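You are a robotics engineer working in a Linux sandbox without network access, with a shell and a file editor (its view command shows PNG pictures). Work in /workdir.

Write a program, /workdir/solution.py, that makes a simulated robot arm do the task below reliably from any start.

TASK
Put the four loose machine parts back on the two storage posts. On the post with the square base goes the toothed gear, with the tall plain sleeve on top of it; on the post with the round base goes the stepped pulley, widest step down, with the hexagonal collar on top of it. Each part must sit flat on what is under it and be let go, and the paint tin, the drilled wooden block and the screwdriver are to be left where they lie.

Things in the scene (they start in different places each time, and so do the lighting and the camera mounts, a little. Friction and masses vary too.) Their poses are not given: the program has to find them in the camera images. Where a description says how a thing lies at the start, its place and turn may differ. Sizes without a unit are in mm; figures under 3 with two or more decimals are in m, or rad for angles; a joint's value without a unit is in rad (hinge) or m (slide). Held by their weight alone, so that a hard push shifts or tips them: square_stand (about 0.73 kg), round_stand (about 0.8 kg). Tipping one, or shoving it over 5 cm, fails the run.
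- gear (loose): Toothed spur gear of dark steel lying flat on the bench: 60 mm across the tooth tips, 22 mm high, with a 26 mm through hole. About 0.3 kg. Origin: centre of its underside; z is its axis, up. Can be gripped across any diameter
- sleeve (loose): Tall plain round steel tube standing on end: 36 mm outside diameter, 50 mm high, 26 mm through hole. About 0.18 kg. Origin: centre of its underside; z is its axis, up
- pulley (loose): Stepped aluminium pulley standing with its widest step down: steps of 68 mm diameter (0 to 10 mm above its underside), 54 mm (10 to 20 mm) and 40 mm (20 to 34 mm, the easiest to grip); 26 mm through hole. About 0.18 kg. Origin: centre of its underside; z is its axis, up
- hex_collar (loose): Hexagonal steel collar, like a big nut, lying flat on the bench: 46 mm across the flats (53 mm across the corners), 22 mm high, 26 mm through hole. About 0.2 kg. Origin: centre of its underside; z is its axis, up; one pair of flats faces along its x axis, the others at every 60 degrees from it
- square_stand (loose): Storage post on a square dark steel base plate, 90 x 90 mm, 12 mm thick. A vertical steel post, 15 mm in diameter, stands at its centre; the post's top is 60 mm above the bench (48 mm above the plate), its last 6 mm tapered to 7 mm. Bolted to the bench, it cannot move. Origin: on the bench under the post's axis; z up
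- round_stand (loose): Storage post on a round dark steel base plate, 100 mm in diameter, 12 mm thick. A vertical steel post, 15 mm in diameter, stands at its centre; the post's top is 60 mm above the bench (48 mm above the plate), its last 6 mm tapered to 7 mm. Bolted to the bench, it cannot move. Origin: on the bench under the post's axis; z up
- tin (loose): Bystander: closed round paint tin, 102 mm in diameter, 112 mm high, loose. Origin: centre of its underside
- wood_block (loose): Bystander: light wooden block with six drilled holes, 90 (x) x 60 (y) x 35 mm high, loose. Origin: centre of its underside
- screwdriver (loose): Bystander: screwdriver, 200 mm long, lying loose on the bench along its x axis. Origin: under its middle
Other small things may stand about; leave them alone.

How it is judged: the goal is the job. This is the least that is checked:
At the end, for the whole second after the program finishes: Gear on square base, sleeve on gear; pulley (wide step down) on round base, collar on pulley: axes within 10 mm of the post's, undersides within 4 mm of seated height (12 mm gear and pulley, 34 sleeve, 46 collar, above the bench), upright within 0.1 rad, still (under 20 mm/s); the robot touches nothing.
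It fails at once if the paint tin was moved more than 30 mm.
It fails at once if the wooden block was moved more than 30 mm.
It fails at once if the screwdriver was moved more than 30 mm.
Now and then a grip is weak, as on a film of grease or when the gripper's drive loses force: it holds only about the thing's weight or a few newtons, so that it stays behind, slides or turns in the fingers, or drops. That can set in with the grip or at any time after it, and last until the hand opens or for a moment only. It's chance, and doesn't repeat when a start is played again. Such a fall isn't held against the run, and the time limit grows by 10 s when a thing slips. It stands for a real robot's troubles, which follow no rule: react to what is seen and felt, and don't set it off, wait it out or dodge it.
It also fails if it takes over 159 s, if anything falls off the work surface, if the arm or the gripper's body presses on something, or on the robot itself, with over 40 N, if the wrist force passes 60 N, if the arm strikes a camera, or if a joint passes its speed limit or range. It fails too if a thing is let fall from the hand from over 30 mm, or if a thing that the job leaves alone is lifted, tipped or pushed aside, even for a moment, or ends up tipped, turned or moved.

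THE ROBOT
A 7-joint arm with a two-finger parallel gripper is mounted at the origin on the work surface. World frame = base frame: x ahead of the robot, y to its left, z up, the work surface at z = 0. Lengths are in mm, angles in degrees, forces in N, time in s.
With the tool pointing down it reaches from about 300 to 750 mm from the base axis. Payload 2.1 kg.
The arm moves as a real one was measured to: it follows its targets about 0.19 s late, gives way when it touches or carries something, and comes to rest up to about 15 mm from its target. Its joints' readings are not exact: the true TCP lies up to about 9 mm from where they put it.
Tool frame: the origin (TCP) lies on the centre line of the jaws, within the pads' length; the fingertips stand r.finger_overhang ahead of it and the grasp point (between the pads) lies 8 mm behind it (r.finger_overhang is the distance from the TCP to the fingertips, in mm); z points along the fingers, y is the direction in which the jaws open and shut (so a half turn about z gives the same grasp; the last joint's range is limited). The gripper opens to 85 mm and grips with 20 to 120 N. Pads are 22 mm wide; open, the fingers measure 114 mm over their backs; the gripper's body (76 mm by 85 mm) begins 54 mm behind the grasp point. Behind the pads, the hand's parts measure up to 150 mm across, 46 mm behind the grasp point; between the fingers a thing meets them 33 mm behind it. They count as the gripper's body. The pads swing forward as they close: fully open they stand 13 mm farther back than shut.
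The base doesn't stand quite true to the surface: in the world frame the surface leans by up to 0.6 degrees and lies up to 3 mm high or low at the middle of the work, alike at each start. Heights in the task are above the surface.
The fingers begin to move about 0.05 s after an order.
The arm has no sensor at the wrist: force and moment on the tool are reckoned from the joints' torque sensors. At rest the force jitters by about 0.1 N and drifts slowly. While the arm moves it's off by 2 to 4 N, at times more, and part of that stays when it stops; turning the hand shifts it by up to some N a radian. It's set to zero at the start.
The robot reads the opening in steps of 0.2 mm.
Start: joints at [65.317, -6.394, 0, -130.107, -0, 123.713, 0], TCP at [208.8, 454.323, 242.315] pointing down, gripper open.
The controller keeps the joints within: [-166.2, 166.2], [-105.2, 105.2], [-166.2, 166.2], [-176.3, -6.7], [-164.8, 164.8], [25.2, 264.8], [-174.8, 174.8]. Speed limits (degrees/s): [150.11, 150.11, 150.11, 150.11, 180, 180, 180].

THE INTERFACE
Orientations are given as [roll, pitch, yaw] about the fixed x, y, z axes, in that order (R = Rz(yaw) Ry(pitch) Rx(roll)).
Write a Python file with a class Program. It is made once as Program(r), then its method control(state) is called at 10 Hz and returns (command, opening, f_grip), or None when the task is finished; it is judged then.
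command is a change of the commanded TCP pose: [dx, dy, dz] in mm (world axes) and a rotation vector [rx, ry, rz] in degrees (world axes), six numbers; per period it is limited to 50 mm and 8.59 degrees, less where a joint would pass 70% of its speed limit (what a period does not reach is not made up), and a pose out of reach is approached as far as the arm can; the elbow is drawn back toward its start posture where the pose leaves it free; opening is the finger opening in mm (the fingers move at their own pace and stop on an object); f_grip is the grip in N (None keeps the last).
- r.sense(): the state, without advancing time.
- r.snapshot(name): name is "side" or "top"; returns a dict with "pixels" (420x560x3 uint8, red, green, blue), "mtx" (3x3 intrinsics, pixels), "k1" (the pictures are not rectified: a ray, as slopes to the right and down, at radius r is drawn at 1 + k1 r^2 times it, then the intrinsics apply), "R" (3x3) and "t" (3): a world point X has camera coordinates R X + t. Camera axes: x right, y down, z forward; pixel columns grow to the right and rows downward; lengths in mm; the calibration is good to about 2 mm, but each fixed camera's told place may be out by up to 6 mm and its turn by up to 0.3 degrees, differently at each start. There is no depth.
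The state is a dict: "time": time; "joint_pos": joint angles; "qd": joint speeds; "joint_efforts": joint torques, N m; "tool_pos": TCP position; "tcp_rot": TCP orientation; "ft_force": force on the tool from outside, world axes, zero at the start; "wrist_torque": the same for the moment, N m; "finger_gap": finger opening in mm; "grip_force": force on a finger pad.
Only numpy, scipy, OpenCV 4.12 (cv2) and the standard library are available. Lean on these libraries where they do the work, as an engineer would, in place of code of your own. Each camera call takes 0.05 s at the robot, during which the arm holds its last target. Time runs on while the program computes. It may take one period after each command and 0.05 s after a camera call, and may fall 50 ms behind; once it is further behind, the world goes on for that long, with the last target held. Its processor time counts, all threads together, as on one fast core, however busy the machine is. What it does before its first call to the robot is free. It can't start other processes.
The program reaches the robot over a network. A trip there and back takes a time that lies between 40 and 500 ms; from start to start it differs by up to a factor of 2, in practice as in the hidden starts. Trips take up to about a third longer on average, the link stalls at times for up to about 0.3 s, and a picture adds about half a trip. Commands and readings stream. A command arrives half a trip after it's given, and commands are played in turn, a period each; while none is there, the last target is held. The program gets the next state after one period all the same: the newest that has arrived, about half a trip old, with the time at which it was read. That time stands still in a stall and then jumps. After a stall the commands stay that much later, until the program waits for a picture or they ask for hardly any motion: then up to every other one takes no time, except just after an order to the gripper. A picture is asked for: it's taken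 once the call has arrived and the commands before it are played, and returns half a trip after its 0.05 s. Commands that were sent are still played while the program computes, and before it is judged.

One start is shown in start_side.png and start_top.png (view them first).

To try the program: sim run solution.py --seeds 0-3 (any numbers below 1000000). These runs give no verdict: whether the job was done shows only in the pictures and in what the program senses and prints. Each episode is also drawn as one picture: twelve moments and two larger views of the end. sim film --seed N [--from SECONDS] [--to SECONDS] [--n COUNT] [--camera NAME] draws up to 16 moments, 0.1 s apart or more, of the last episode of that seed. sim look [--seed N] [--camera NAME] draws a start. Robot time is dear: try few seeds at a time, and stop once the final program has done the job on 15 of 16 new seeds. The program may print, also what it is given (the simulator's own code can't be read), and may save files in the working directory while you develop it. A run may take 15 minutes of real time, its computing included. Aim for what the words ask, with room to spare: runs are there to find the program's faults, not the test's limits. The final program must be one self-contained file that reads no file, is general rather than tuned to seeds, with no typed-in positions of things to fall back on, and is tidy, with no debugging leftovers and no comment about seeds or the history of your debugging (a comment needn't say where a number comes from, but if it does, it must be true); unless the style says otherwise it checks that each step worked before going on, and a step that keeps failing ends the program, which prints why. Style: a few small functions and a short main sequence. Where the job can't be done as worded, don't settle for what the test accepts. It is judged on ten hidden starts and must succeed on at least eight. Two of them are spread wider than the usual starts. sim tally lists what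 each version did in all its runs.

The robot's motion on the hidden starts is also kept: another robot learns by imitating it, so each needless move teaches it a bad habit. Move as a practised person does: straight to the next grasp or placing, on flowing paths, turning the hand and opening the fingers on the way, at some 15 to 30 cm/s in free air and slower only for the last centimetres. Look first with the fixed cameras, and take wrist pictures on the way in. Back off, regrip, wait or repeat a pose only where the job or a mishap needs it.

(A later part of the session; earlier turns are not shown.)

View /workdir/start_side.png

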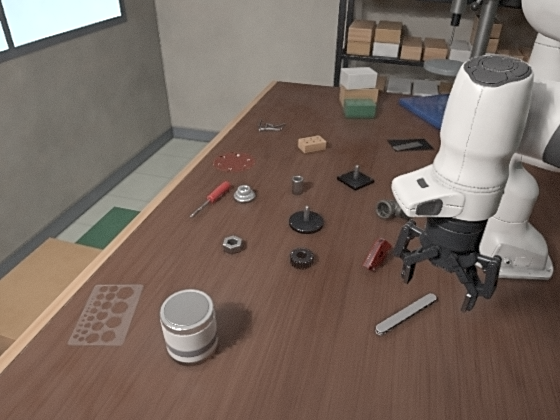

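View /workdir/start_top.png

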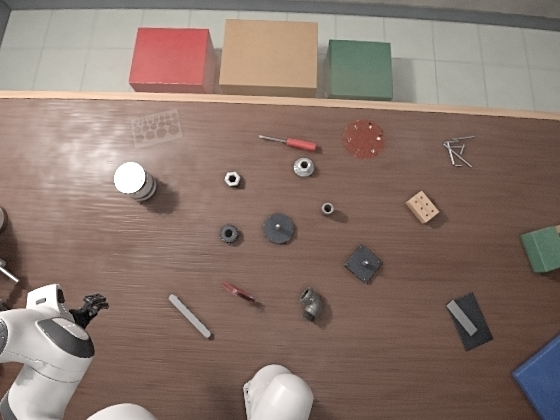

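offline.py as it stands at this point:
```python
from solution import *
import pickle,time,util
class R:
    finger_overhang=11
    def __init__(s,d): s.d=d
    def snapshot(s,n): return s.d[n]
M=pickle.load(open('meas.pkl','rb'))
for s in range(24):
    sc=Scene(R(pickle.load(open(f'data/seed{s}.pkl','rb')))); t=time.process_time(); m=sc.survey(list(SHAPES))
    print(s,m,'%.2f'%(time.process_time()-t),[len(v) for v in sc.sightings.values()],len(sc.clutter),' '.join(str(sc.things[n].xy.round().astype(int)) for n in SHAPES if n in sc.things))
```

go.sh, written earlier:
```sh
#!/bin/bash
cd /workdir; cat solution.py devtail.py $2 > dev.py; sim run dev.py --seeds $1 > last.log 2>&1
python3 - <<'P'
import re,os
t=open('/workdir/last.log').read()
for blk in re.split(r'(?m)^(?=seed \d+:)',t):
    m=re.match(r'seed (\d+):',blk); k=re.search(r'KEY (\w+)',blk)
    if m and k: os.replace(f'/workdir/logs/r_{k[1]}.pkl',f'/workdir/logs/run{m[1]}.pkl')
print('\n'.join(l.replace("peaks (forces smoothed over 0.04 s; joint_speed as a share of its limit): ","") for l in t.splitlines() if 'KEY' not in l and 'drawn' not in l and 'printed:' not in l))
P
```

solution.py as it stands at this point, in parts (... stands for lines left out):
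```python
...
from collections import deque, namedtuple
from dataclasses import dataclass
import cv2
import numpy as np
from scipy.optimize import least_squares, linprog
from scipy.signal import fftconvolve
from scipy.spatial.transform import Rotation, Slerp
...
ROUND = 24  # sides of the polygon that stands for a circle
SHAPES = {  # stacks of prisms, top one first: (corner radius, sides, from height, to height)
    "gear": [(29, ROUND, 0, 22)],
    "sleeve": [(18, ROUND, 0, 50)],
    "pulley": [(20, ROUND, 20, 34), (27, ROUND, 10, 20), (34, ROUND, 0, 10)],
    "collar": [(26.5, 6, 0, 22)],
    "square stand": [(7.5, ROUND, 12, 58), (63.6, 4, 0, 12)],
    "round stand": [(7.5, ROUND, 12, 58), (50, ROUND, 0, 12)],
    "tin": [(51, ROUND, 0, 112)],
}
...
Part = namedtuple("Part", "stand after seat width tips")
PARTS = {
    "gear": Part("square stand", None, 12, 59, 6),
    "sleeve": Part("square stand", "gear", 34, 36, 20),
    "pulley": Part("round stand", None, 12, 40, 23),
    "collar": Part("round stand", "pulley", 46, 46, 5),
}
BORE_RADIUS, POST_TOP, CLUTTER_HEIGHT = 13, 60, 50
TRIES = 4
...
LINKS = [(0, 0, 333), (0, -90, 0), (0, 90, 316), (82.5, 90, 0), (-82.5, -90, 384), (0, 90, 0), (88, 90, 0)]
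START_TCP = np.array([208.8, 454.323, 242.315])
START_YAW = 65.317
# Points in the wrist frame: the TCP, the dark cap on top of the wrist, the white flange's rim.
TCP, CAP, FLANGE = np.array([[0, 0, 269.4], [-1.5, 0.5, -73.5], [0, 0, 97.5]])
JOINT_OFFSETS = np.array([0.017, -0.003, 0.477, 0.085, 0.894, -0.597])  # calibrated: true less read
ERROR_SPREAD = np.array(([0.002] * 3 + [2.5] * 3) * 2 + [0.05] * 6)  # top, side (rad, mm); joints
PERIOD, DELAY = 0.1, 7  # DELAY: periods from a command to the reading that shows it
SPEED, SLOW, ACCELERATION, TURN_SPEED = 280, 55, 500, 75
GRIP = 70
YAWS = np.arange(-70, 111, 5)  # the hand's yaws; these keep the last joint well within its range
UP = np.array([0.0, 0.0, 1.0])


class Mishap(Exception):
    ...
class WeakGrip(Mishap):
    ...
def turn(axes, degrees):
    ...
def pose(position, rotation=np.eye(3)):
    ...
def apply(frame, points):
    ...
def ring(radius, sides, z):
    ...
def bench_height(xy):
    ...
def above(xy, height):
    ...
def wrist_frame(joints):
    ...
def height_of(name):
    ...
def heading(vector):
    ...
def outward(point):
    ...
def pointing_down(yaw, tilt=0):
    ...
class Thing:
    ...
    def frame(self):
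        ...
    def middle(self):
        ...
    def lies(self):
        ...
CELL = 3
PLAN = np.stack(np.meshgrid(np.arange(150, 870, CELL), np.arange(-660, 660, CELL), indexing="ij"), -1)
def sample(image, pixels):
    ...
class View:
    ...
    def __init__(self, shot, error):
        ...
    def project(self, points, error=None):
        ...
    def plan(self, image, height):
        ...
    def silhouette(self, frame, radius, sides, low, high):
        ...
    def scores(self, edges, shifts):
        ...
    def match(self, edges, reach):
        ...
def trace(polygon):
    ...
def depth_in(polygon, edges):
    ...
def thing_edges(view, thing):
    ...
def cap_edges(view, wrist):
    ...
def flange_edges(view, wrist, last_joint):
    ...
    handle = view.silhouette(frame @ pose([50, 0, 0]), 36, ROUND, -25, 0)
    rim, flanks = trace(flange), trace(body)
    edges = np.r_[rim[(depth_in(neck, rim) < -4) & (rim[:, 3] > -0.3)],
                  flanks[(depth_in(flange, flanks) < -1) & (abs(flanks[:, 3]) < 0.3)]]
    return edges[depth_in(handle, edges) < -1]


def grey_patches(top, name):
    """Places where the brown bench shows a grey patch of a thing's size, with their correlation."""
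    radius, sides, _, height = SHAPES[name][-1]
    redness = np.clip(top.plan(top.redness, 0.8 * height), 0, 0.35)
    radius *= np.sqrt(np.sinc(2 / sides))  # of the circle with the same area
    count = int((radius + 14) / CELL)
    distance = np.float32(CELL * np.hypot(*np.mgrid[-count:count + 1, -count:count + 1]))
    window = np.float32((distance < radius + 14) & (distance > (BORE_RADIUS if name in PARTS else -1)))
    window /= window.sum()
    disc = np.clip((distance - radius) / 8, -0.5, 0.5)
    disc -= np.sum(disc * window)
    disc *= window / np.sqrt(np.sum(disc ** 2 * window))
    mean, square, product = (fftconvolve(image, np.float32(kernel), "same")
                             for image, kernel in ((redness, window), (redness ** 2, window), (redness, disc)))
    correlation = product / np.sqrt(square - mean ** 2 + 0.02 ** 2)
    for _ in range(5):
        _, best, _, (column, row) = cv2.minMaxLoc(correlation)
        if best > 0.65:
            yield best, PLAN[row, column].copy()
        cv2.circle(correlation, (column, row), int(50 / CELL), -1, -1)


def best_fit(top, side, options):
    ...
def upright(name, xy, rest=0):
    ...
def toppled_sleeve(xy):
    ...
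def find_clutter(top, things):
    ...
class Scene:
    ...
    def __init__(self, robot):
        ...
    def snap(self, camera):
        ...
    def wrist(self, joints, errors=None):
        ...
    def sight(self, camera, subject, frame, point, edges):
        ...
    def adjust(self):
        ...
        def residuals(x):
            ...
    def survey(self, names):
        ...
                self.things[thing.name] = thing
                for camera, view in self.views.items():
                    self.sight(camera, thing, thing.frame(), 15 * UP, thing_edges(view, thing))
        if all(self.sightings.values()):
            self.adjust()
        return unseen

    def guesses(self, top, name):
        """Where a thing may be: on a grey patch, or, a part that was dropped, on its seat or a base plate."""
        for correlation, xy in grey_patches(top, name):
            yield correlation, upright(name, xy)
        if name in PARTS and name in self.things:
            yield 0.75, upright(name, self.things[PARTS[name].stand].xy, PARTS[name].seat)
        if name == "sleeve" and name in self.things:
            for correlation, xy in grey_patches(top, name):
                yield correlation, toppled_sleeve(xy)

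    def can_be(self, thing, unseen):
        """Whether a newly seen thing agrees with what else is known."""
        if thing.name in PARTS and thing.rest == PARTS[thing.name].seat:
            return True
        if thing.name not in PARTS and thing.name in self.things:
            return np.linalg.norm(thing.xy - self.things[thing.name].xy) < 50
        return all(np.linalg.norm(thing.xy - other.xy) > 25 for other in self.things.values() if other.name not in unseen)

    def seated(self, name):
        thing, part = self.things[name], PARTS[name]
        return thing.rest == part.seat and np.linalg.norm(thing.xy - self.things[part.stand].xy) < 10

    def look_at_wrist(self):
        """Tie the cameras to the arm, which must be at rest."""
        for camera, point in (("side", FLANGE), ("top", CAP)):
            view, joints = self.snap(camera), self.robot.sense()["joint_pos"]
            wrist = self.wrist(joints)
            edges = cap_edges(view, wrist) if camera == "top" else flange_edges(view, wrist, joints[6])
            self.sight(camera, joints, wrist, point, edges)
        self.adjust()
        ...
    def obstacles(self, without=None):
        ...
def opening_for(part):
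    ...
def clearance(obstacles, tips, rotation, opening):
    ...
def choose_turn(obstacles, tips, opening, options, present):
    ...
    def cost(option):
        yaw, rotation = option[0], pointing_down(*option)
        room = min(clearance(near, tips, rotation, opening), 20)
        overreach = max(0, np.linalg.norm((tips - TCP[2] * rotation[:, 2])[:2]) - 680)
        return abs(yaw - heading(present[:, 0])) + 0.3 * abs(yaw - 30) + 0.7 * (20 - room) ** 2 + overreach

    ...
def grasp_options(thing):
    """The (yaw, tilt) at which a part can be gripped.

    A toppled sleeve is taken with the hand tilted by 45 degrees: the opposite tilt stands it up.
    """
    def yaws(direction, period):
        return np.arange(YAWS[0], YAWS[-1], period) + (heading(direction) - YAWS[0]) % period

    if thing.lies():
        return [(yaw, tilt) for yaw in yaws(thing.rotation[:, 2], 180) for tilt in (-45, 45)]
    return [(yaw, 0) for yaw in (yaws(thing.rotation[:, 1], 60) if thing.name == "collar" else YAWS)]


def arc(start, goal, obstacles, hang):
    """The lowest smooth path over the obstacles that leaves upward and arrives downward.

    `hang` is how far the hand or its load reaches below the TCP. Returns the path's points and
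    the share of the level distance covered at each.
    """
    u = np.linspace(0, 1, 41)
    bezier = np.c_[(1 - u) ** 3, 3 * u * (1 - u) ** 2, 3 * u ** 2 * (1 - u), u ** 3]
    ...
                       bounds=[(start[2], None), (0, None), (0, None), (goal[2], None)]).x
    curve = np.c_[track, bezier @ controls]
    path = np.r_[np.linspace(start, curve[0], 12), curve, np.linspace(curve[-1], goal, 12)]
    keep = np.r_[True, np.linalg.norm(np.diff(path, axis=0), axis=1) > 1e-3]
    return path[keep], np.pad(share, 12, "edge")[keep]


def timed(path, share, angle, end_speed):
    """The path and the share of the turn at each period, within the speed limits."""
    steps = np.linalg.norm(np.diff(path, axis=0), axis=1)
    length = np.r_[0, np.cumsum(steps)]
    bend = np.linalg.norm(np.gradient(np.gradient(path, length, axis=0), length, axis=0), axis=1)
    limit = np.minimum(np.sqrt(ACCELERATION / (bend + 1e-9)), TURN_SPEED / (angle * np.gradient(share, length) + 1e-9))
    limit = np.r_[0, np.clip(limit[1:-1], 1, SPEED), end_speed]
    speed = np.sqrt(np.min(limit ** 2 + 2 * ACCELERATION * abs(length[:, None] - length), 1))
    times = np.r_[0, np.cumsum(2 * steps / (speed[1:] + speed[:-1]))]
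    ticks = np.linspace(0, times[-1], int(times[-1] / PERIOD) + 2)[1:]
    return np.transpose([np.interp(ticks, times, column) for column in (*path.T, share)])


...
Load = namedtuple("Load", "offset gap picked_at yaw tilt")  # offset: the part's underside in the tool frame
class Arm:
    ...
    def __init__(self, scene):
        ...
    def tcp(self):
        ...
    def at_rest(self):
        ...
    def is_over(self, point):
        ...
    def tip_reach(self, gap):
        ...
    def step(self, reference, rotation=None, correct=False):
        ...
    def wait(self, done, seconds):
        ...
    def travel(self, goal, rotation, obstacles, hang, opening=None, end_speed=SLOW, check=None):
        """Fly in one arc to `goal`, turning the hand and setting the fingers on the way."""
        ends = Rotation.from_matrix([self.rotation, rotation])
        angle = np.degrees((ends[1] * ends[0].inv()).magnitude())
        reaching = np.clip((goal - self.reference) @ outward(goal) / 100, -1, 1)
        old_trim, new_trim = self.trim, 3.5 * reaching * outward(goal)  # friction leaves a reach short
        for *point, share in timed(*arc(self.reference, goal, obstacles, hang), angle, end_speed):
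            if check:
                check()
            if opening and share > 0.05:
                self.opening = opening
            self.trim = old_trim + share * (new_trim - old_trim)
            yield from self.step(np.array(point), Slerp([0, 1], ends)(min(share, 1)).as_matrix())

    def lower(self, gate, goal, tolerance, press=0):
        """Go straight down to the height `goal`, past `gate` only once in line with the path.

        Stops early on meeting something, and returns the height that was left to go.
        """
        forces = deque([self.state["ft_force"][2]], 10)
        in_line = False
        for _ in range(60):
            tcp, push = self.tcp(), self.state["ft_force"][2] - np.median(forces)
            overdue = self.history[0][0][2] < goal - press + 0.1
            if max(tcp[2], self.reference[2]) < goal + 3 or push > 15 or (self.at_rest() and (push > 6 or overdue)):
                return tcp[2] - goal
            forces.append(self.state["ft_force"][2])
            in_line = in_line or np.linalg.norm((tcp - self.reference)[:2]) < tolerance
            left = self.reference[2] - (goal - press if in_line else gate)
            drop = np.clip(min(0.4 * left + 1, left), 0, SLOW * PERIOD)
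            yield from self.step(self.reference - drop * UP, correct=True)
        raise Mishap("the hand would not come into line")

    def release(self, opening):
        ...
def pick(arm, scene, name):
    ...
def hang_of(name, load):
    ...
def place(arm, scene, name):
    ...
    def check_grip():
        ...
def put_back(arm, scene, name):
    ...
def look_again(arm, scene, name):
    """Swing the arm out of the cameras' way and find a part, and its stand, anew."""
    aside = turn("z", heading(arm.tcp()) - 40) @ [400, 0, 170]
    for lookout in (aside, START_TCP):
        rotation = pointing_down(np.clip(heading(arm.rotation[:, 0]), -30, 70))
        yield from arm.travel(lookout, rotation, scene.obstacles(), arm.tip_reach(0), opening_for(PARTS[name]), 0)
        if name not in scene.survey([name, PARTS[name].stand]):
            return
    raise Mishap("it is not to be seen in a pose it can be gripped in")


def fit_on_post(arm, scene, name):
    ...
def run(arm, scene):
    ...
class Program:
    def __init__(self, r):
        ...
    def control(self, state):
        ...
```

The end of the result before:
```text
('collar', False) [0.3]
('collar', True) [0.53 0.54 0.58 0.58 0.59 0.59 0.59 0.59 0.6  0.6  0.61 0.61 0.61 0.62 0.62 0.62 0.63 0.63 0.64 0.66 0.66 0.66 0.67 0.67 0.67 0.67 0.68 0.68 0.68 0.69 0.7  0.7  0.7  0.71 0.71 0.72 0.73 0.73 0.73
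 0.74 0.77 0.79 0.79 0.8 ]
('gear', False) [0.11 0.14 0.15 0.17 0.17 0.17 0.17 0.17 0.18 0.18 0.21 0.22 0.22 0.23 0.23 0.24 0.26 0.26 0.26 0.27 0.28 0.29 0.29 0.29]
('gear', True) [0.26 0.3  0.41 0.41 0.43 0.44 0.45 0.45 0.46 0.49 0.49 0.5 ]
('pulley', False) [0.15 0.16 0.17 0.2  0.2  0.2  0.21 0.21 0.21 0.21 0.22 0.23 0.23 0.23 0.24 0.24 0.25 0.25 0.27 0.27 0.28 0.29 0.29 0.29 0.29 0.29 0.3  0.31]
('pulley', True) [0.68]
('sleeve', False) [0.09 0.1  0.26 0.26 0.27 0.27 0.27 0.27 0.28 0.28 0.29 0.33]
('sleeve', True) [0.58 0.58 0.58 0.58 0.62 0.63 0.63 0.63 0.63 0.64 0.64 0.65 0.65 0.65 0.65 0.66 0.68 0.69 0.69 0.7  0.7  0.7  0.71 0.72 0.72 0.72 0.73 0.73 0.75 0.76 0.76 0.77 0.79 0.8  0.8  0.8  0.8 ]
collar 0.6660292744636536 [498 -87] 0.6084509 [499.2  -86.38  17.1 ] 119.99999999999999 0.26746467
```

```bash
cd /workdir; python3 - <<'E'
s=open('solution.py').read()
def rep(a,b):
    global s
    assert a in s,a
    s=s.replace(a,b)
rep("def grey_patches(top, name):","def grey_patches(top, name, least):")
rep('''    for _ in range(5):
        _, best, _, (column, row) = cv2.minMaxLoc(correlation)
        if best > 0.65:
''','''    for _ in range(8):
        _, best, _, (column, row) = cv2.minMaxLoc(correlation)
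        if best > least:
''')
a=s.index('    def guesses('); b=s.index('    def seated(')
s=s[:a]+'''    def guesses(self, top, name):
        """Where a thing may be, each with a head start for its score.

        At first that is upright on the bench; a part that fell may also be on its seat, or toppled.
        """
        fell = name in PARTS and name in self.things
        for correlation, xy in grey_patches(top, name, 0.5 if fell else 0.68):
            yield correlation, upright(name, xy)
        if fell:
            yield 0.88, upright(name, self.things[PARTS[name].stand].xy, PARTS[name].seat)
        if fell and name == "sleeve":
            for _, xy in grey_patches(top, "collar", 0.45):  # from above they are about the same size
                yield 0.78, toppled_sleeve(xy)

    def can_be(self, thing, unseen):
        """Whether a newly seen thing agrees with what else is known."""
        if thing.name in PARTS and thing.rest == PARTS[thing.name].seat:
            return True
        if thing.name not in PARTS and thing.name in self.things:
            return np.linalg.norm(thing.xy - self.things[thing.name].xy) < 50
        others = np.reshape([other.xy for other in self.things.values() if other.name not in unseen], (-1, 2))
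        return all(np.all(np.linalg.norm(points - thing.middle()[:2], axis=1) > apart)
                   for points, apart in ((others, 30), (self.clutter, 8)))

'''+s[b:]
open('solution.py','w').write(s)
E
OMP_NUM_THREADS=1 python3 offline.py | cut -c1-30 | tr '\n' ';'; echo; ./go.sh 100,102-105 inject.py; ls -t pics | head -5
```

```text
0 [] 0.50 [7, 7] 0 [561 259] [;1 [] 0.44 [7, 7] 0 [ 540 -207];2 [] 0.39 [7, 7] 0 [508   3] [;3 [] 0.39 [7, 7] 0 [646 127] [;4 [] 0.42 [7, 6] 0 [624 302] [;5 [] 0.40 [7, 7] 0 [505 379] [;6 [] 0.41 [7, 7] 0 [482 107] [;7 [] 0.44 [7, 7] 0 [ 601 -191];8 [] 0.43 [7, 7] 0 [575 -10] [;9 [] 0.42 [7, 7] 0 [462 -29] [;10 [] 0.40 [7, 7] 0 [546 210] ;11 [] 0.45 [7, 7] 0 [ 521 -370;12 [] 0.40 [7, 7] 0 [606 203] ;13 [] 0.42 [7, 7] 0 [ 553 -131;14 [] 0.42 [7, 7] 0 [537 303] ;15 [] 0.39 [7, 7] 0 [549 281] ;16 [] 0.42 [7, 7] 0 [ 610 -322;17 [] 0.41 [7, 7] 0 [651  63] ;18 [] 0.43 [7, 7] 0 [436  -5] ;19 [] 0.41 [7, 7] 0 [510 261] ;20 [] 0.39 [7, 7] 0 [ 409 -348;21 [] 0.50 [7, 6] 0 [ 667 -252;22 [] 0.42 [7, 6] 0 [643 235] ;23 [] 0.41 [7, 7] 0 [629 -31] ;
seed 100: ran (80.55 s, 1.6 s of it while the program computed)
  {'wrist_N': 14.23, 'joint_speed': 0.71}
    DROP gear -0.07 t=5.1 [661. 232.  16.]
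    gear: the grip went weak
    DROP pulley 0.12 t=15.6 [648. -35.  70.]
    pulley: the grip went weak
    pulley: it slipped out of the fingers
    DROP collar -0.01 t=30.1 [426.  47.  15.]
    collar: the grip went weak
    DROP sleeve 0.58 t=41.2 [452. -42. 116.]
    sleeve: it slipped out of the fingers
    sleeve: the hand would not come into line
    sleeve: the hand would not come into line
    sleeve: the hand would not come into line
    Stopped: the sleeve is not on its post after 4 tries
    end at 75.5
seed 102: ran (69.08 s, 1.69 s of it while the program computed)
  {'wrist_N': 13.39, 'joint_speed': 0.32}
    DROP pulley 0.24 t=5.8 [567.  35.  99.]
    pulley: it slipped out of the fingers
    DROP gear 0.38 t=21.3 [607. -50.  83.]
    gear: it slipped out of the fingers
    DROP sleeve 0.37 t=36.0 [511. -91. 123.]
    sleeve: it slipped out of the fingers
    DROP collar 0.51 t=52.8 [508.  -6. 107.]
    collar: it slipped out of the fingers
    All four parts are on their posts
    end at 63.6
seed 103: ran (58.1 s, 2.9 s of it while the program computed)
  {'wrist_N': 15.85, 'joint_speed': 0.67}
    DROP pulley 0.17 t=5.6 [517. 290. 120.]
    pulley: it slipped out of the fingers
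    DROP gear 0.08 t=20.2 [441.  91.  52.]
    gear: it slipped out of the fingers
    DROP sleeve 0.57 t=35.7 [ 465. -332.  121.]
    sleeve: it slipped out of the fingers
    sleeve: it is not to be seen in a pose it can be gripped in
    sleeve: it is not to be seen in a pose it can be gripped in
    sleeve: it is not to be seen in a pose it can be gripped in
    Stopped: the sleeve is not on its post after 4 tries
    end at 54.4
seed 104: ran (65.11 s, 1.26 s of it while the program computed)
  {'wrist_N': 13.18, 'joint_speed': 0.35}
    DROP gear 1.03 t=7.1 [705.  82.  78.]
    gear: it slipped out of the fingers
    DROP pulley 0.63 t=17.0 [523. 101. 125.]
    pulley: it slipped out of the fingers
    DROP sleeve 0.24 t=32.2 [587. 114. 110.]
    sleeve: it slipped out of the fingers
    DROP collar 1.00 t=50.1 [447. 190. 103.]
    collar: it slipped out of the fingers
    All four parts are on their posts
    end at 61.2
seed 105: ran (92.57 s, 2.23 s of it while the program computed)
  {'wrist_N': 13.02, 'joint_speed': 0.69}
    DROP pulley 0.48 t=6.0 [454. -45. 108.]
    pulley: it slipped out of the fingers
    DROP collar 0.14 t=21.0 [ 503. -288.   59.]
    collar: the grip went weak
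    collar: it slipped out of the fingers
    DROP gear 0.64 t=37.2 [476. 323. 110.]
    gear: it slipped out of the fingers
    DROP sleeve 0.94 t=54.8 [410. 353. 128.]
    sleeve: it slipped out of the fingers
    sleeve: the hand would not come into line
    sleeve: the hand would not come into line
    sleeve: the hand would not come into line
    Stopped: the sleeve is not on its post after 4 tries
    end at 88.3
5 run
film_63_105.png
film_63_104.png
film_63_103.png
film_63_102.png
film_63_100.png
```

```bash
cd /workdir; python3 - <<'E'
import pickle,numpy as np,util,cv2
from solution import *
ims=[]
for s,t0 in ((100,45),(105,58.5)):
    log,pics,err=pickle.load(open(f'logs/run{s}.pkl','rb'))
    for l in [l for l in log if t0<l['st']['time']<t0+7][::3]:
        st=l['st'];print(s,'%.1f'%st['time'],l['where'][-2:],st['joint_pos'].round(),st['qd'].round(),(l['tcp']-l['ref']).round(),Rotation.from_matrix(l['rot']).as_euler('xyz',degrees=True).round(),st['tcp_rot'].round())
for s in (100,103,105):
    log,pics,err=pickle.load(open(f'logs/run{s}.pkl','rb'))
    ims+=[cv2.resize(p[1]['pixels'][80:380,100:500,::-1],None,fx=1.6,fy=1.6,interpolation=cv2.INTER_CUBIC) for p in pics[-2:]]
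cv2.imwrite('/tmp/z.png',util.grid(ims[::2]+ims[1::2],3))
E
```

View /tmp/z.png

```text
100 45.1 ['travel', 'step'] [ -34.  -17.  -21. -152.   -8.  136.  -77.] [-1. -0.  1. -0.  0. -0.  0.] [-22. -24.   5.] [177.  -4.  23.] [-180.   -0.   29.]
100 45.4 ['travel', 'step'] [ -35.  -17.  -19. -153.   -7.  138.  -76.] [-2. -0. 13. -9. 16. 20. 20.] [-65. -64.  19.] [173. -12.   9.] [180.  -1.  27.]
100 45.7 ['travel', 'step'] [ -34.  -17.  -14. -158.    0.  149.  -65.] [  4.   0.  27. -26.  30.  55.  53.] [-81. -89.  25.] [171. -23.  -7.] [176.  -6.  17.]
100 46.0 ['travel', 'step'] [ -31.  -16.   -3. -167.    9.  169.  -44.] [  6.  12.  50. -22.  24.  74.  85.] [-78. -85.  30.] [172. -33. -24.] [171. -17.   2.]
100 46.3 ['travel', 'step'] [ -39.  -11.   19. -169.   16.  184.  -26.] [-66.  15.  99.   0.  32.  31.  26.] [-90. -85.  38.] [177. -42. -41.] [171. -24.  -8.]
100 46.6 ['travel', 'step'] [ -64.   -9.   51. -169.   25.  190.  -22.] [-81.   0.  95.   4.  15.  12.  15.] [-102. -101.   46.] [180. -45. -50.] [169. -26. -13.]
100 46.9 ['lower', 'step'] [ -89.   -9.   80. -167.   27.  194.  -16.] [-87.  -2. 101.   5.  -1.  15.  32.] [-85. -91.  59.] [180. -45. -50.] [169. -29. -17.]
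100 47.2 ['lower', 'step'] [-110.  -11.  103. -167.   24.  198.   -6.] [-56.  -8.  51.  -0. -27.   9.  30.] [-75. -84.  53.] [180. -45. -50.] [170. -31. -20.]
100 47.5 ['lower', 'step'] [-122.  -13.  112. -167.   17.  200.    0.] [-16.  -4.  12.   0. -12.   3.  11.] [-77. -88.  41.] [180. -45. -50.] [170. -31. -21.]
100 47.8 ['lower', 'step'] [-122.  -14.  114. -166.   16.  200.    3.] [ 9. -5.  1.  4.  0.  0. 10.] [-70. -80.  41.] [180. -45. -50.] [170. -31. -21.]
100 48.1 ['lower', 'step'] [-120.  -15.  114. -166.   16.  200.    5.] [ 1. -3. -0.  0. -5. -0.  6.] [-65. -71.  40.] [180. -45. -50.] [170. -32. -21.]
100 48.4 ['lower', 'step'] [-120.  -16.  113. -166.   14.  200.    7.] [ 2. -1. -3.  0. -6.  0.  5.] [-64. -72.  40.] [180. -45. -50.] [170. -32. -21.]
100 48.6 ['lower', 'step'] [-119.  -16.  112. -166.   12.  200.    8.] [ 2. -1. -3.  0. -5.  0.  5.] [-64. -72.  40.] [180. -45. -50.] [170. -32. -21.]
100 49.0 ['lower', 'step'] [-119.  -16.  111. -166.   11.  200.   10.] [ 2. -1. -3.  0. -5. -0.  5.] [-63. -72.  41.] [180. -45. -50.] [170. -32. -21.]
100 49.3 ['lower', 'step'] [-118.  -17.  110. -166.    9.  200.   11.] [ 1. -1. -3. -0. -5.  0.  4.] [-62. -72.  41.] [180. -45. -50.] [170. -32. -21.]
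100 49.6 ['lower', 'step'] [-118.  -17.  110. -166.    8.  200.   12.] [ 1. -1. -2.  0. -4. -0.  4.] [-62. -72.  41.] [180. -45. -50.] [170. -32. -21.]
100 49.9 ['lower', 'step'] [-118.  -17.  109. -166.    7.  200.   13.] [ 1. -1. -2. -0. -4. -0.  4.] [-61. -72.  41.] [180. -45. -50.] [170. -32. -21.]
100 50.1 ['lower', 'step'] [-117.  -18.  109. -166.    5.  200.   14.] [ 1. -1. -2. -0. -4.  0.  3.] [-61. -72.  41.] [180. -45. -50.] [170. -32. -21.]
100 50.5 ['lower', 'step'] [-117.  -18.  108. -166.    4.  200.   15.] [ 1. -1. -2. -0. -4.  0.  3.] [-61. -72.  41.] [180. -45. -50.] [170. -32. -21.]
100 50.8 ['lower', 'step'] [-117.  -18.  107. -166.    3.  200.   16.] [ 1. -1. -2. -0. -3. -0.  3.] [-61. -72.  41.] [180. -45. -50.] [170. -32. -21.]
100 51.1 ['lower', 'step'] [-117.  -18.  107. -166.    2.  200.   17.] [ 1. -1. -1.  0. -3. -0.  3.] [-61. -72.  41.] [180. -45. -50.] [170. -32. -21.]
100 51.4 ['lower', 'step'] [-117.  -19.  107. -166.    1.  200.   18.] [ 1. -1. -2.  0. -5.  0.  4.] [-61. -72.  41.] [180. -45. -50.] [170. -32. -21.]
100 51.7 ['lower', 'step'] [-116.  -19.  105. -166.   -2.  200.   20.] [  2.  -2.  -4.   0. -11.   0.   9.] [-61. -72.  41.] [180. -45. -50.] [170. -32. -21.]
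100 52.0 ['lower', 'step'] [-116.  -20.  104. -166.   -5.  200.   23.] [ 1. -2. -3. -0. -9. -0.  8.] [-61. -72.  41.] [180. -45. -50.] [170. -32. -21.]
105 58.6 ['travel', 'step'] [  12.  -16.  -11. -152.   -4.  137.   36.] [ 0.  0.  0. -0.  0. -0.  0.] [ 1. -6. -1.] [-179.   -1.  -27.] [-180.    0.  -31.]
105 58.8 ['travel', 'step'] [  12.  -16.  -10. -152.   -4.  137.   35.] [  0.  -0.   0.  -1.  -0.   0. -10.] [ -7. -51.  14.] [-173.   -8.  -11.] [-180.    0.  -30.]
105 59.1 ['travel', 'step'] [  14.  -16.  -10. -155.   -3.  142.   28.] [ 13.  -0.   0. -14.  13.  38. -43.] [ -9. -89.  27.] [-169.  -18.    8.] [-178.   -3.  -22.]
105 59.5 ['travel', 'step'] [  22.  -15.  -12. -160.    7.  158.    7.] [ 51.   9. -26. -15.  59.  54. -95.] [ -9. -83.  32.] [-169.  -28.   27.] [-171.  -11.   -4.]
105 59.8 ['travel', 'step'] [  47.  -11.  -29. -161.   35.  171.  -28.] [  94.   10.  -70.    6.  107.   20. -119.] [-16. -87.  36.] [-172.  -38.   48.] [-167.  -19.   10.]
105 60.0 ['travel', 'step'] [  69.   -8.  -46. -158.   64.  172.  -62.] [  58.   16.  -47.   17.   96.   -4. -124.] [ -23. -105.   45.] [-179.  -44.   68.] [-165.  -24.   18.]
105 60.4 ['lower', 'step'] [  77.    0.  -52. -152.   91.  161. -100.] [  -1.   35.    0.   19.   62.  -48. -109.] [-21. -70.  46.] [180. -45.  70.] [-166.  -31.   34.]
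105 60.6 ['lower', 'step'] [  73.    9.  -48. -148.  101.  152. -118.] [-18.  21.  19.   8.  16. -12. -23.] [ -9. -45.  32.] [180. -45.  70.] [-170.  -36.   47.]
105 61.0 ['lower', 'step'] [  68.   12.  -43. -146.  104.  150. -122.] [-17.   3.  16.   2.   4.  -0.  -6.] [ -8. -46.  14.] [180. -45.  70.] [-171.  -36.   48.]
105 61.3 ['lower', 'step'] [  63.   13.  -39. -146.  105.  150. -122.] [-13.   0.  15.   3.   2.  -0.  -0.] [ -7. -44.  11.] [180. -45.  70.] [-171.  -36.   48.]
105 61.6 ['lower', 'step'] [  60.   13.  -34. -145.  105.  150. -122.] [-10.  -0.  13.   2.  -0.   1.  -0.] [ -6. -29.  13.] [180. -45.  70.] [-170.  -37.   49.]
105 61.8 ['lower', 'step'] [  57.   13.  -31. -144.  105.  151. -122.] [-11.   0.  10.   1.  -0.   1.  -1.] [ -4. -29.  13.] [180. -45.  70.] [-170.  -37.   48.]
105 62.1 ['lower', 'step'] [  54.   13.  -28. -144.  105.  151. -123.] [-10.   0.  10.   1.   0.   2.  -1.] [ -2. -29.  12.] [180. -45.  70.] [-170.  -37.   48.]
105 62.4 ['lower', 'step'] [  51.   13.  -25. -144.  105.  152. -123.] [-8. -0.  9.  1.  0.  2. -1.] [ -1. -29.  11.] [180. -45.  70.] [-170.  -37.   48.]
105 62.7 ['lower', 'step'] [  48.   13.  -23. -144.  105.  152. -123.] [-8.  0.  8.  1. -0.  1. -1.] [ -1. -29.  10.] [180. -45.  70.] [-170.  -37.   48.]
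105 63.1 ['lower', 'step'] [  46.   13.  -21. -144.  105.  153. -123.] [-5.  0.  6.  0.  0.  1. -1.] [ -0. -29.   9.] [180. -45.  70.] [-170.  -37.   48.]
105 63.4 ['lower', 'step'] [  45.   13.  -19. -143.  105.  153. -124.] [-6. -0.  6.  0.  0.  1. -1.] [ -0. -29.   9.] [180. -45.  70.] [-170.  -37.   48.]
105 63.6 ['lower', 'step'] [  43.   13.  -18. -143.  105.  153. -124.] [-5. -0.  6.  0.  0.  1. -1.] [  0. -29.   8.] [180. -45.  70.] [-170.  -37.   48.]
105 64.0 ['lower', 'step'] [  41.   13.  -16. -143.  105.  154. -124.] [-5.  0.  5.  0. -0.  1. -0.] [  0. -29.   8.] [180. -45.  70.] [-170.  -37.   48.]
105 64.2 ['lower', 'step'] [  40.   13.  -15. -143.  105.  154. -124.] [-4.  0.  4.  0. -0.  1. -0.] [  0. -29.   8.] [180. -45.  70.] [-170.  -37.   48.]
105 64.6 ['lower', 'step'] [  39.   13.  -13. -143.  105.  154. -124.] [-4. -0.  4.  0. -0.  1. -1.] [  0. -29.   7.] [180. -45.  70.] [-170.  -37.   48.]
105 64.8 ['lower', 'step'] [  38.   13.  -12. -143.  105.  154. -124.] [-3.  0.  3. -0.  0.  1. -0.] [  0. -29.   7.] [180. -45.  70.] [-170.  -37.   48.]
105 65.2 ['lower', 'step'] [  37.   13.  -11. -143.  105.  154. -124.] [-3. -0.  3.  0.  0.  0. -0.] [  0. -28.   7.] [180. -45.  70.] [-170.  -37.   48.]
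105 65.5 ['lower', 'step'] [  36.   13.  -11. -143.  105.  155. -124.] [-3.  0.  2. -0.  0.  0. -0.] [  0. -28.   7.] [180. -45.  70.] [-170.  -37.   48.]
```

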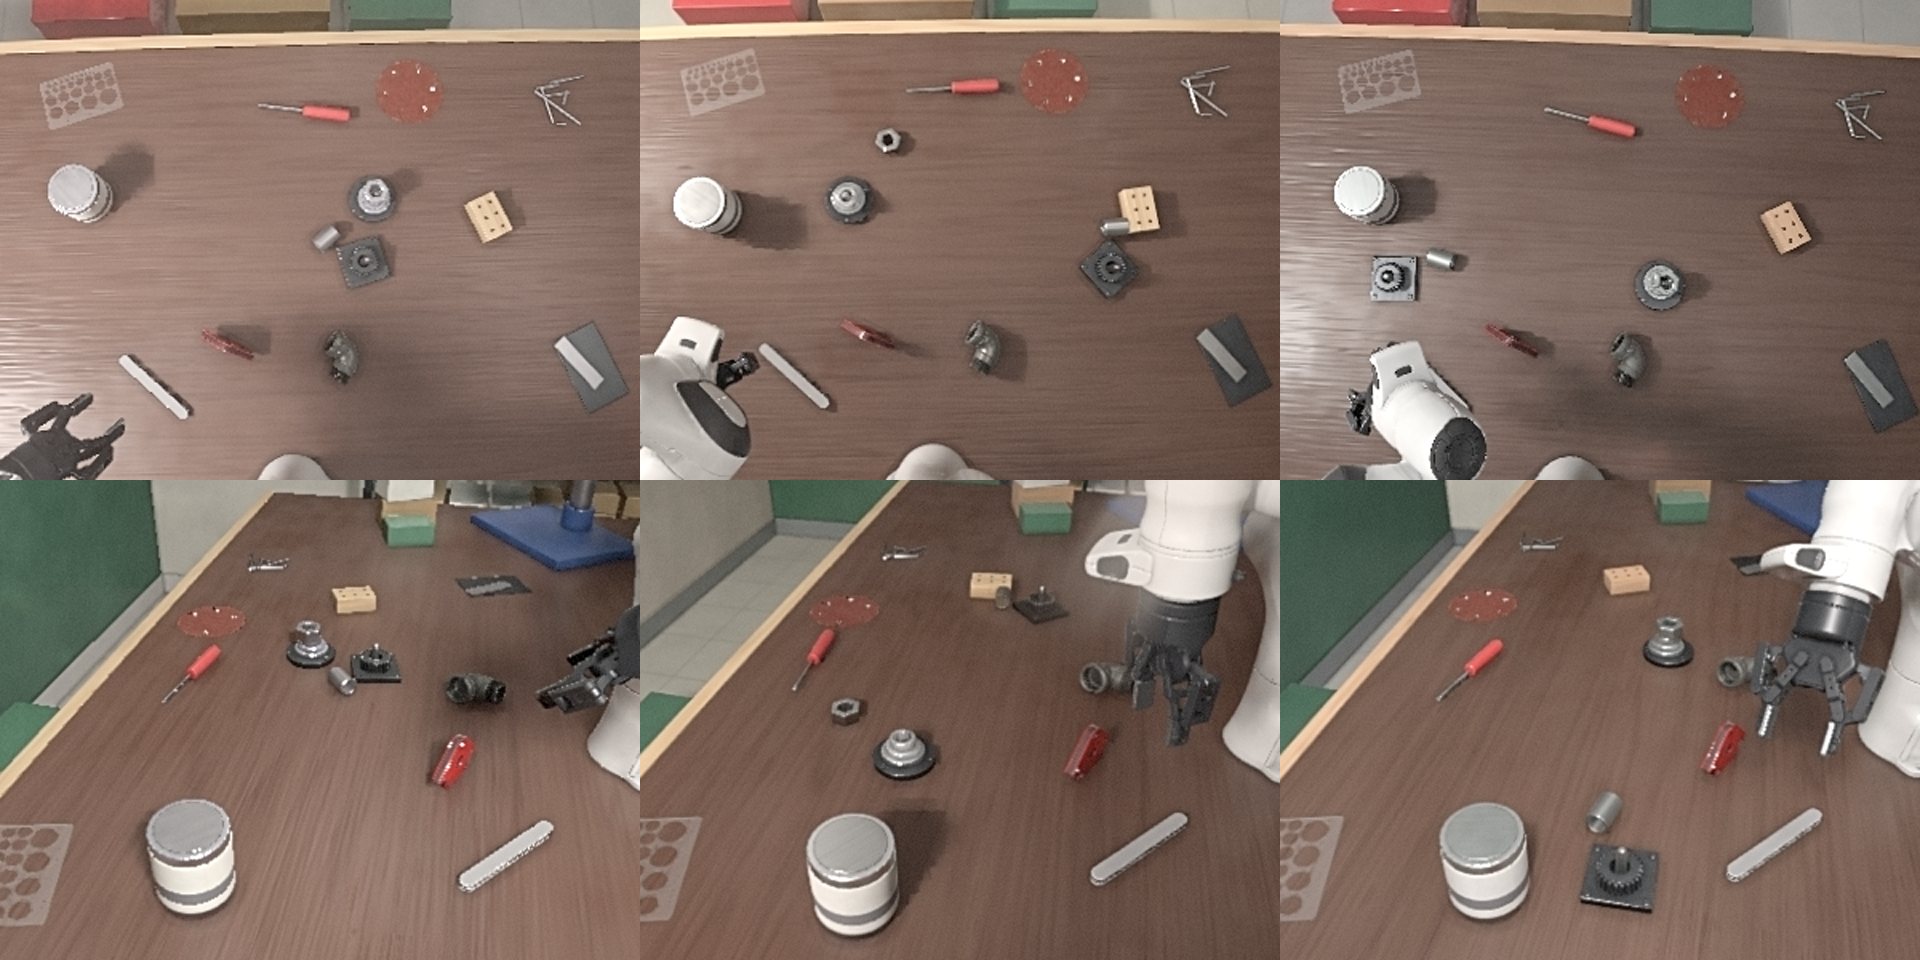

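```bash
cd /workdir; python3 - <<'E'
s=open('solution.py').read()
def rep(a,b):
    global s
    assert a in s,a
    s=s.replace(a,b)
rep('''        overreach = max(0, np.linalg.norm((tips - TCP[2] * rotation[:, 2])[:2]) - 680)
        return abs(yaw - heading(present[:, 0])) + 0.3 * abs(yaw - 30) + 0.7 * (20 - room) ** 2 + overreach
''','''        reach = np.linalg.norm((tips - TCP[2] * rotation[:, 2])[:2])  # of the wrist
        strain = 3 * max(0, 470 - reach, reach - 720) + 3 * max(0, abs(yaw - heading(tips)) - 100)
        return abs(yaw - heading(present[:, 0])) + 0.3 * abs(yaw - 30) + 0.7 * (20 - room) ** 2 + strain
''')
rep('''    def yaws(direction, period):
        return np.arange(YAWS[0], YAWS[-1], period) + (heading(direction) - YAWS[0]) % period

    if thing.lies():
        return [(yaw, tilt) for yaw in yaws(thing.rotation[:, 2], 180) for tilt in (-45, 45)]
    return [(yaw, 0) for yaw in (yaws(thing.rotation[:, 1], 60) if thing.name == "collar" else YAWS)]
''','''    if thing.lies():
        yaw = (heading(thing.rotation[:, 2]) - heading(thing.xy) + 90) % 180 + heading(thing.xy) - 90
        return [(yaw, -45), (yaw, 45)]
    if thing.name == "collar":
        yaw = (heading(thing.rotation[:, 1]) - YAWS[0]) % 60 + YAWS[0]
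        return [(yaw + 60 * flat, 0) for flat in range(3)]
    return [(yaw, 0) for yaw in YAWS]
''')
rep('''        angle = np.degrees((ends[1] * ends[0].inv()).magnitude())
''','''        twist = (ends[1] * ends[0].inv()).as_rotvec(degrees=True)
        turn_time = np.linalg.norm(twist / TURN_SPEEDS)
''')
rep("hang), angle, end_speed)","hang), turn_time, end_speed)")
rep("def timed(path, share, angle,","def timed(path, share, turn_time,")
rep("TURN_SPEED / (angle * np.gradient","1 / (turn_time * np.gradient")
rep("SPEED, SLOW, ACCELERATION, TURN_SPEED = 280, 55, 500, 75","SPEED, SLOW, ACCELERATION = 280, 55, 500\nTURN_SPEEDS = np.array([22, 22, 75])  # about the world's axes: tilting swings the whole arm")
rep("turn(\"z\", heading(arm.tcp()) - 40) @ [400, 0, 170]","turn(\"z\", heading(arm.tcp()) - 40) @ [470, 0, 170]")
rep('''        raise Mishap("the hand would not come into line")
''','''        if np.linalg.norm(self.state["tool_pos"] - self.command) > 25:  # a command was cut short
            self.command, self.reference = self.state["tool_pos"], self.tcp()
            self.rotation = turn("xyz", self.state["tcp_rot"])
        raise Mishap("the hand would not come into line")
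''')
open('solution.py','w').write(s)
E
cat > iksim.py <<'E'
import numpy as np,util,sys
from solution import *
Q0=np.array([65.317,-6.394,0,-130.107,0,123.713,0]);LIM=np.array([150.11]*4+[180]*3)
LO=np.array([-166.2,-105.2,-166.2,-176.3,-164.8,25.2,-174.8]);HI=np.array([166.2,105.2,166.2,-6.7,164.8,264.8,174.8])
def fk(q):
    F=np.eye(4);ax=[]
    for (a,tw,d),an in zip(LINKS,q):
        (ct,c),(st,s)=np.cos(np.radians([tw,an])),np.sin(np.radians([tw,an]))
        F=F@[[c,-s,0,a],[s*ct,c*ct,-st,-d*st],[s*st,c*st,ct,d*ct],[0,0,0,1]];ax.append((F[:3,2],F[:3,3]))
    p=apply(F,TCP);return p,F[:3,:3],np.array([np.r_[np.cross(z,p-o)/1000,z] for z,o in ax]).T
def follow(q,gen,arm):
    sp=0;mg=99;er=0
    for _ in gen:
        q1=q.copy()
        for it in range(4):
            p,R,J=fk(q1);e=np.r_[(arm.reference-p)/1000,Rotation.from_matrix(arm.rotation@R.T).as_rotvec()]
            Ji=J.T@np.linalg.inv(J@J.T+1e-5*np.eye(6));q1=q1+np.degrees(Ji@e)+(it==0)*.04*(np.eye(7)-Ji@J)@(Q0-q1)
        sp=max(sp,(abs(q1-q)*10/LIM).max());q=q1;mg=min(mg,(q-LO).min(),(HI-q).min());er=max(er,np.linalg.norm(e))
    return q,sp,mg
class Sc(Scene):
    pass
rng=np.random.default_rng(0);ob=np.array([[0,0,0.]]);out=[]
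def spot():
    while True:
        p=rng.uniform([330,-380],[720,380])
        if 420<np.linalg.norm(p)<730: return p
for k in range(60):
    arm=Arm(Sc(None));arm.state=dict(joint_pos=Q0,tool_pos=START_TCP);xy=spot();post=spot()
    while np.linalg.norm(post-xy)>300: post=spot()
    q,*_=follow(Q0,arm.travel(turn('z',heading(xy)-40)@[470,0,170],pointing_down(rng.uniform(0,70)),ob,11),arm)
    t=toppled_sleeve(xy)[rng.integers(36)];yaw,tilt=choose_turn(ob,np.r_[xy,10],62,grasp_options(t),arm.rotation)
    q,s1,m1=follow(q,arm.travel(np.r_[xy,25],pointing_down(yaw,tilt),ob,11),arm)
    o=choose_turn(ob,np.r_[post,60],62,[(y,-tilt) for y in (yaw,*YAWS)],arm.rotation)
    q,s2,m2=follow(q,arm.travel(np.r_[post,110],pointing_down(*o),ob,50),arm)
    nx=spot();q,s3,m3=follow(q,arm.travel(np.r_[nx,50],pointing_down(*choose_turn(ob,np.r_[nx,6],62,[(y,0) for y in YAWS],arm.rotation)),ob,11),arm)
    out.append((s1,s2,s3,min(m1,m2,m3)))
    if max(s1,s2,s3)>.66 or out[-1][3]<2: print(xy.round(),round(yaw),tilt,post.round(),o,np.round(out[-1],2))
print(np.median(out,0))
E
python3 iksim.py
```

```text
[ 578. -175.] 0 -45 [ 615. -247.] (np.int64(60), 45) [ 0.52  0.33  0.24 -1.16]
[575. 325.] -30 -45 [502. 345.] (np.float64(-30.000000000000036), 45) [ 0.69  0.17  0.21 26.89]
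[503. 328.] 20 -45 [559.  41.] (np.int64(45), 45) [1.01 0.5  0.31 4.  ]
[498.  -8.] -30 45 [ 450. -175.] (np.int64(55), -45) [ 1.56  0.2   0.28 31.1 ]
[464. 376.] 0 -45 [673. 237.] (np.int64(-70), 45) [ 1.54  0.39  0.09 21.59]
[ 666. -192.] -20 -45 [ 609. -253.] (np.int64(60), 45) [  0.84   0.51   0.11 -36.24]
[669. 102.] 40 -45 [ 593. -138.] (np.int64(50), 45) [ 0.74  0.27  0.21 34.58]
[ 638. -310.] -20 -45 [ 556. -230.] (np.int64(35), 45) [  0.95   0.24   0.21 -16.78]
[629.  54.] -10 -45 [497. -58.] (np.float64(-10.0), 45) [ 1.14  0.45  0.14 15.08]
[ 548. -371.] -90 -45 [554. -80.] (np.float64(-90.00000000000001), 45) [ 0.68  0.13  0.13 30.4 ]
[ 496. -349.] -10 -45 [ 485. -226.] (np.float64(-10.0), 45) [ 0.91  0.21  0.15 10.69]
[559. 348.] 30 -45 [609. 365.] (np.int64(-65), 45) [ 0.81  0.44  0.09 14.45]
[533. -28.] -80 -45 [ 442. -206.] (np.float64(-80.00000000000003), 45) [ 0.83  0.25  0.3  19.06]
[608. 262.] -60 -45 [555.  48.] (np.float64(-60.0), 45) [ 0.68  0.16  0.29 25.86]
[497. 261.] -50 -45 [362. 285.] (np.float64(-50.000000000000014), 45) [ 0.82  0.19  0.18 20.73]
[ 402. -155.] -30 45 [ 554. -271.] (np.int64(10), -45) [ 0.87  0.15  0.3  22.62]
[ 478. -290.] -100 -45 [ 420. -271.] (np.float64(-100.0), 45) [ 0.75  0.18  0.14 17.44]
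[644. -37.] -90 -45 [672.  77.] (np.float64(-90.00000000000001), 45) [ 0.68  0.11  0.19 24.4 ]
[ 515. -281.] -60 -45 [473. -91.] (np.float64(-59.999999999999986), 45) [  3.45   0.77   0.29 -66.61]
[ 0.46  0.21  0.18 26.89]
```

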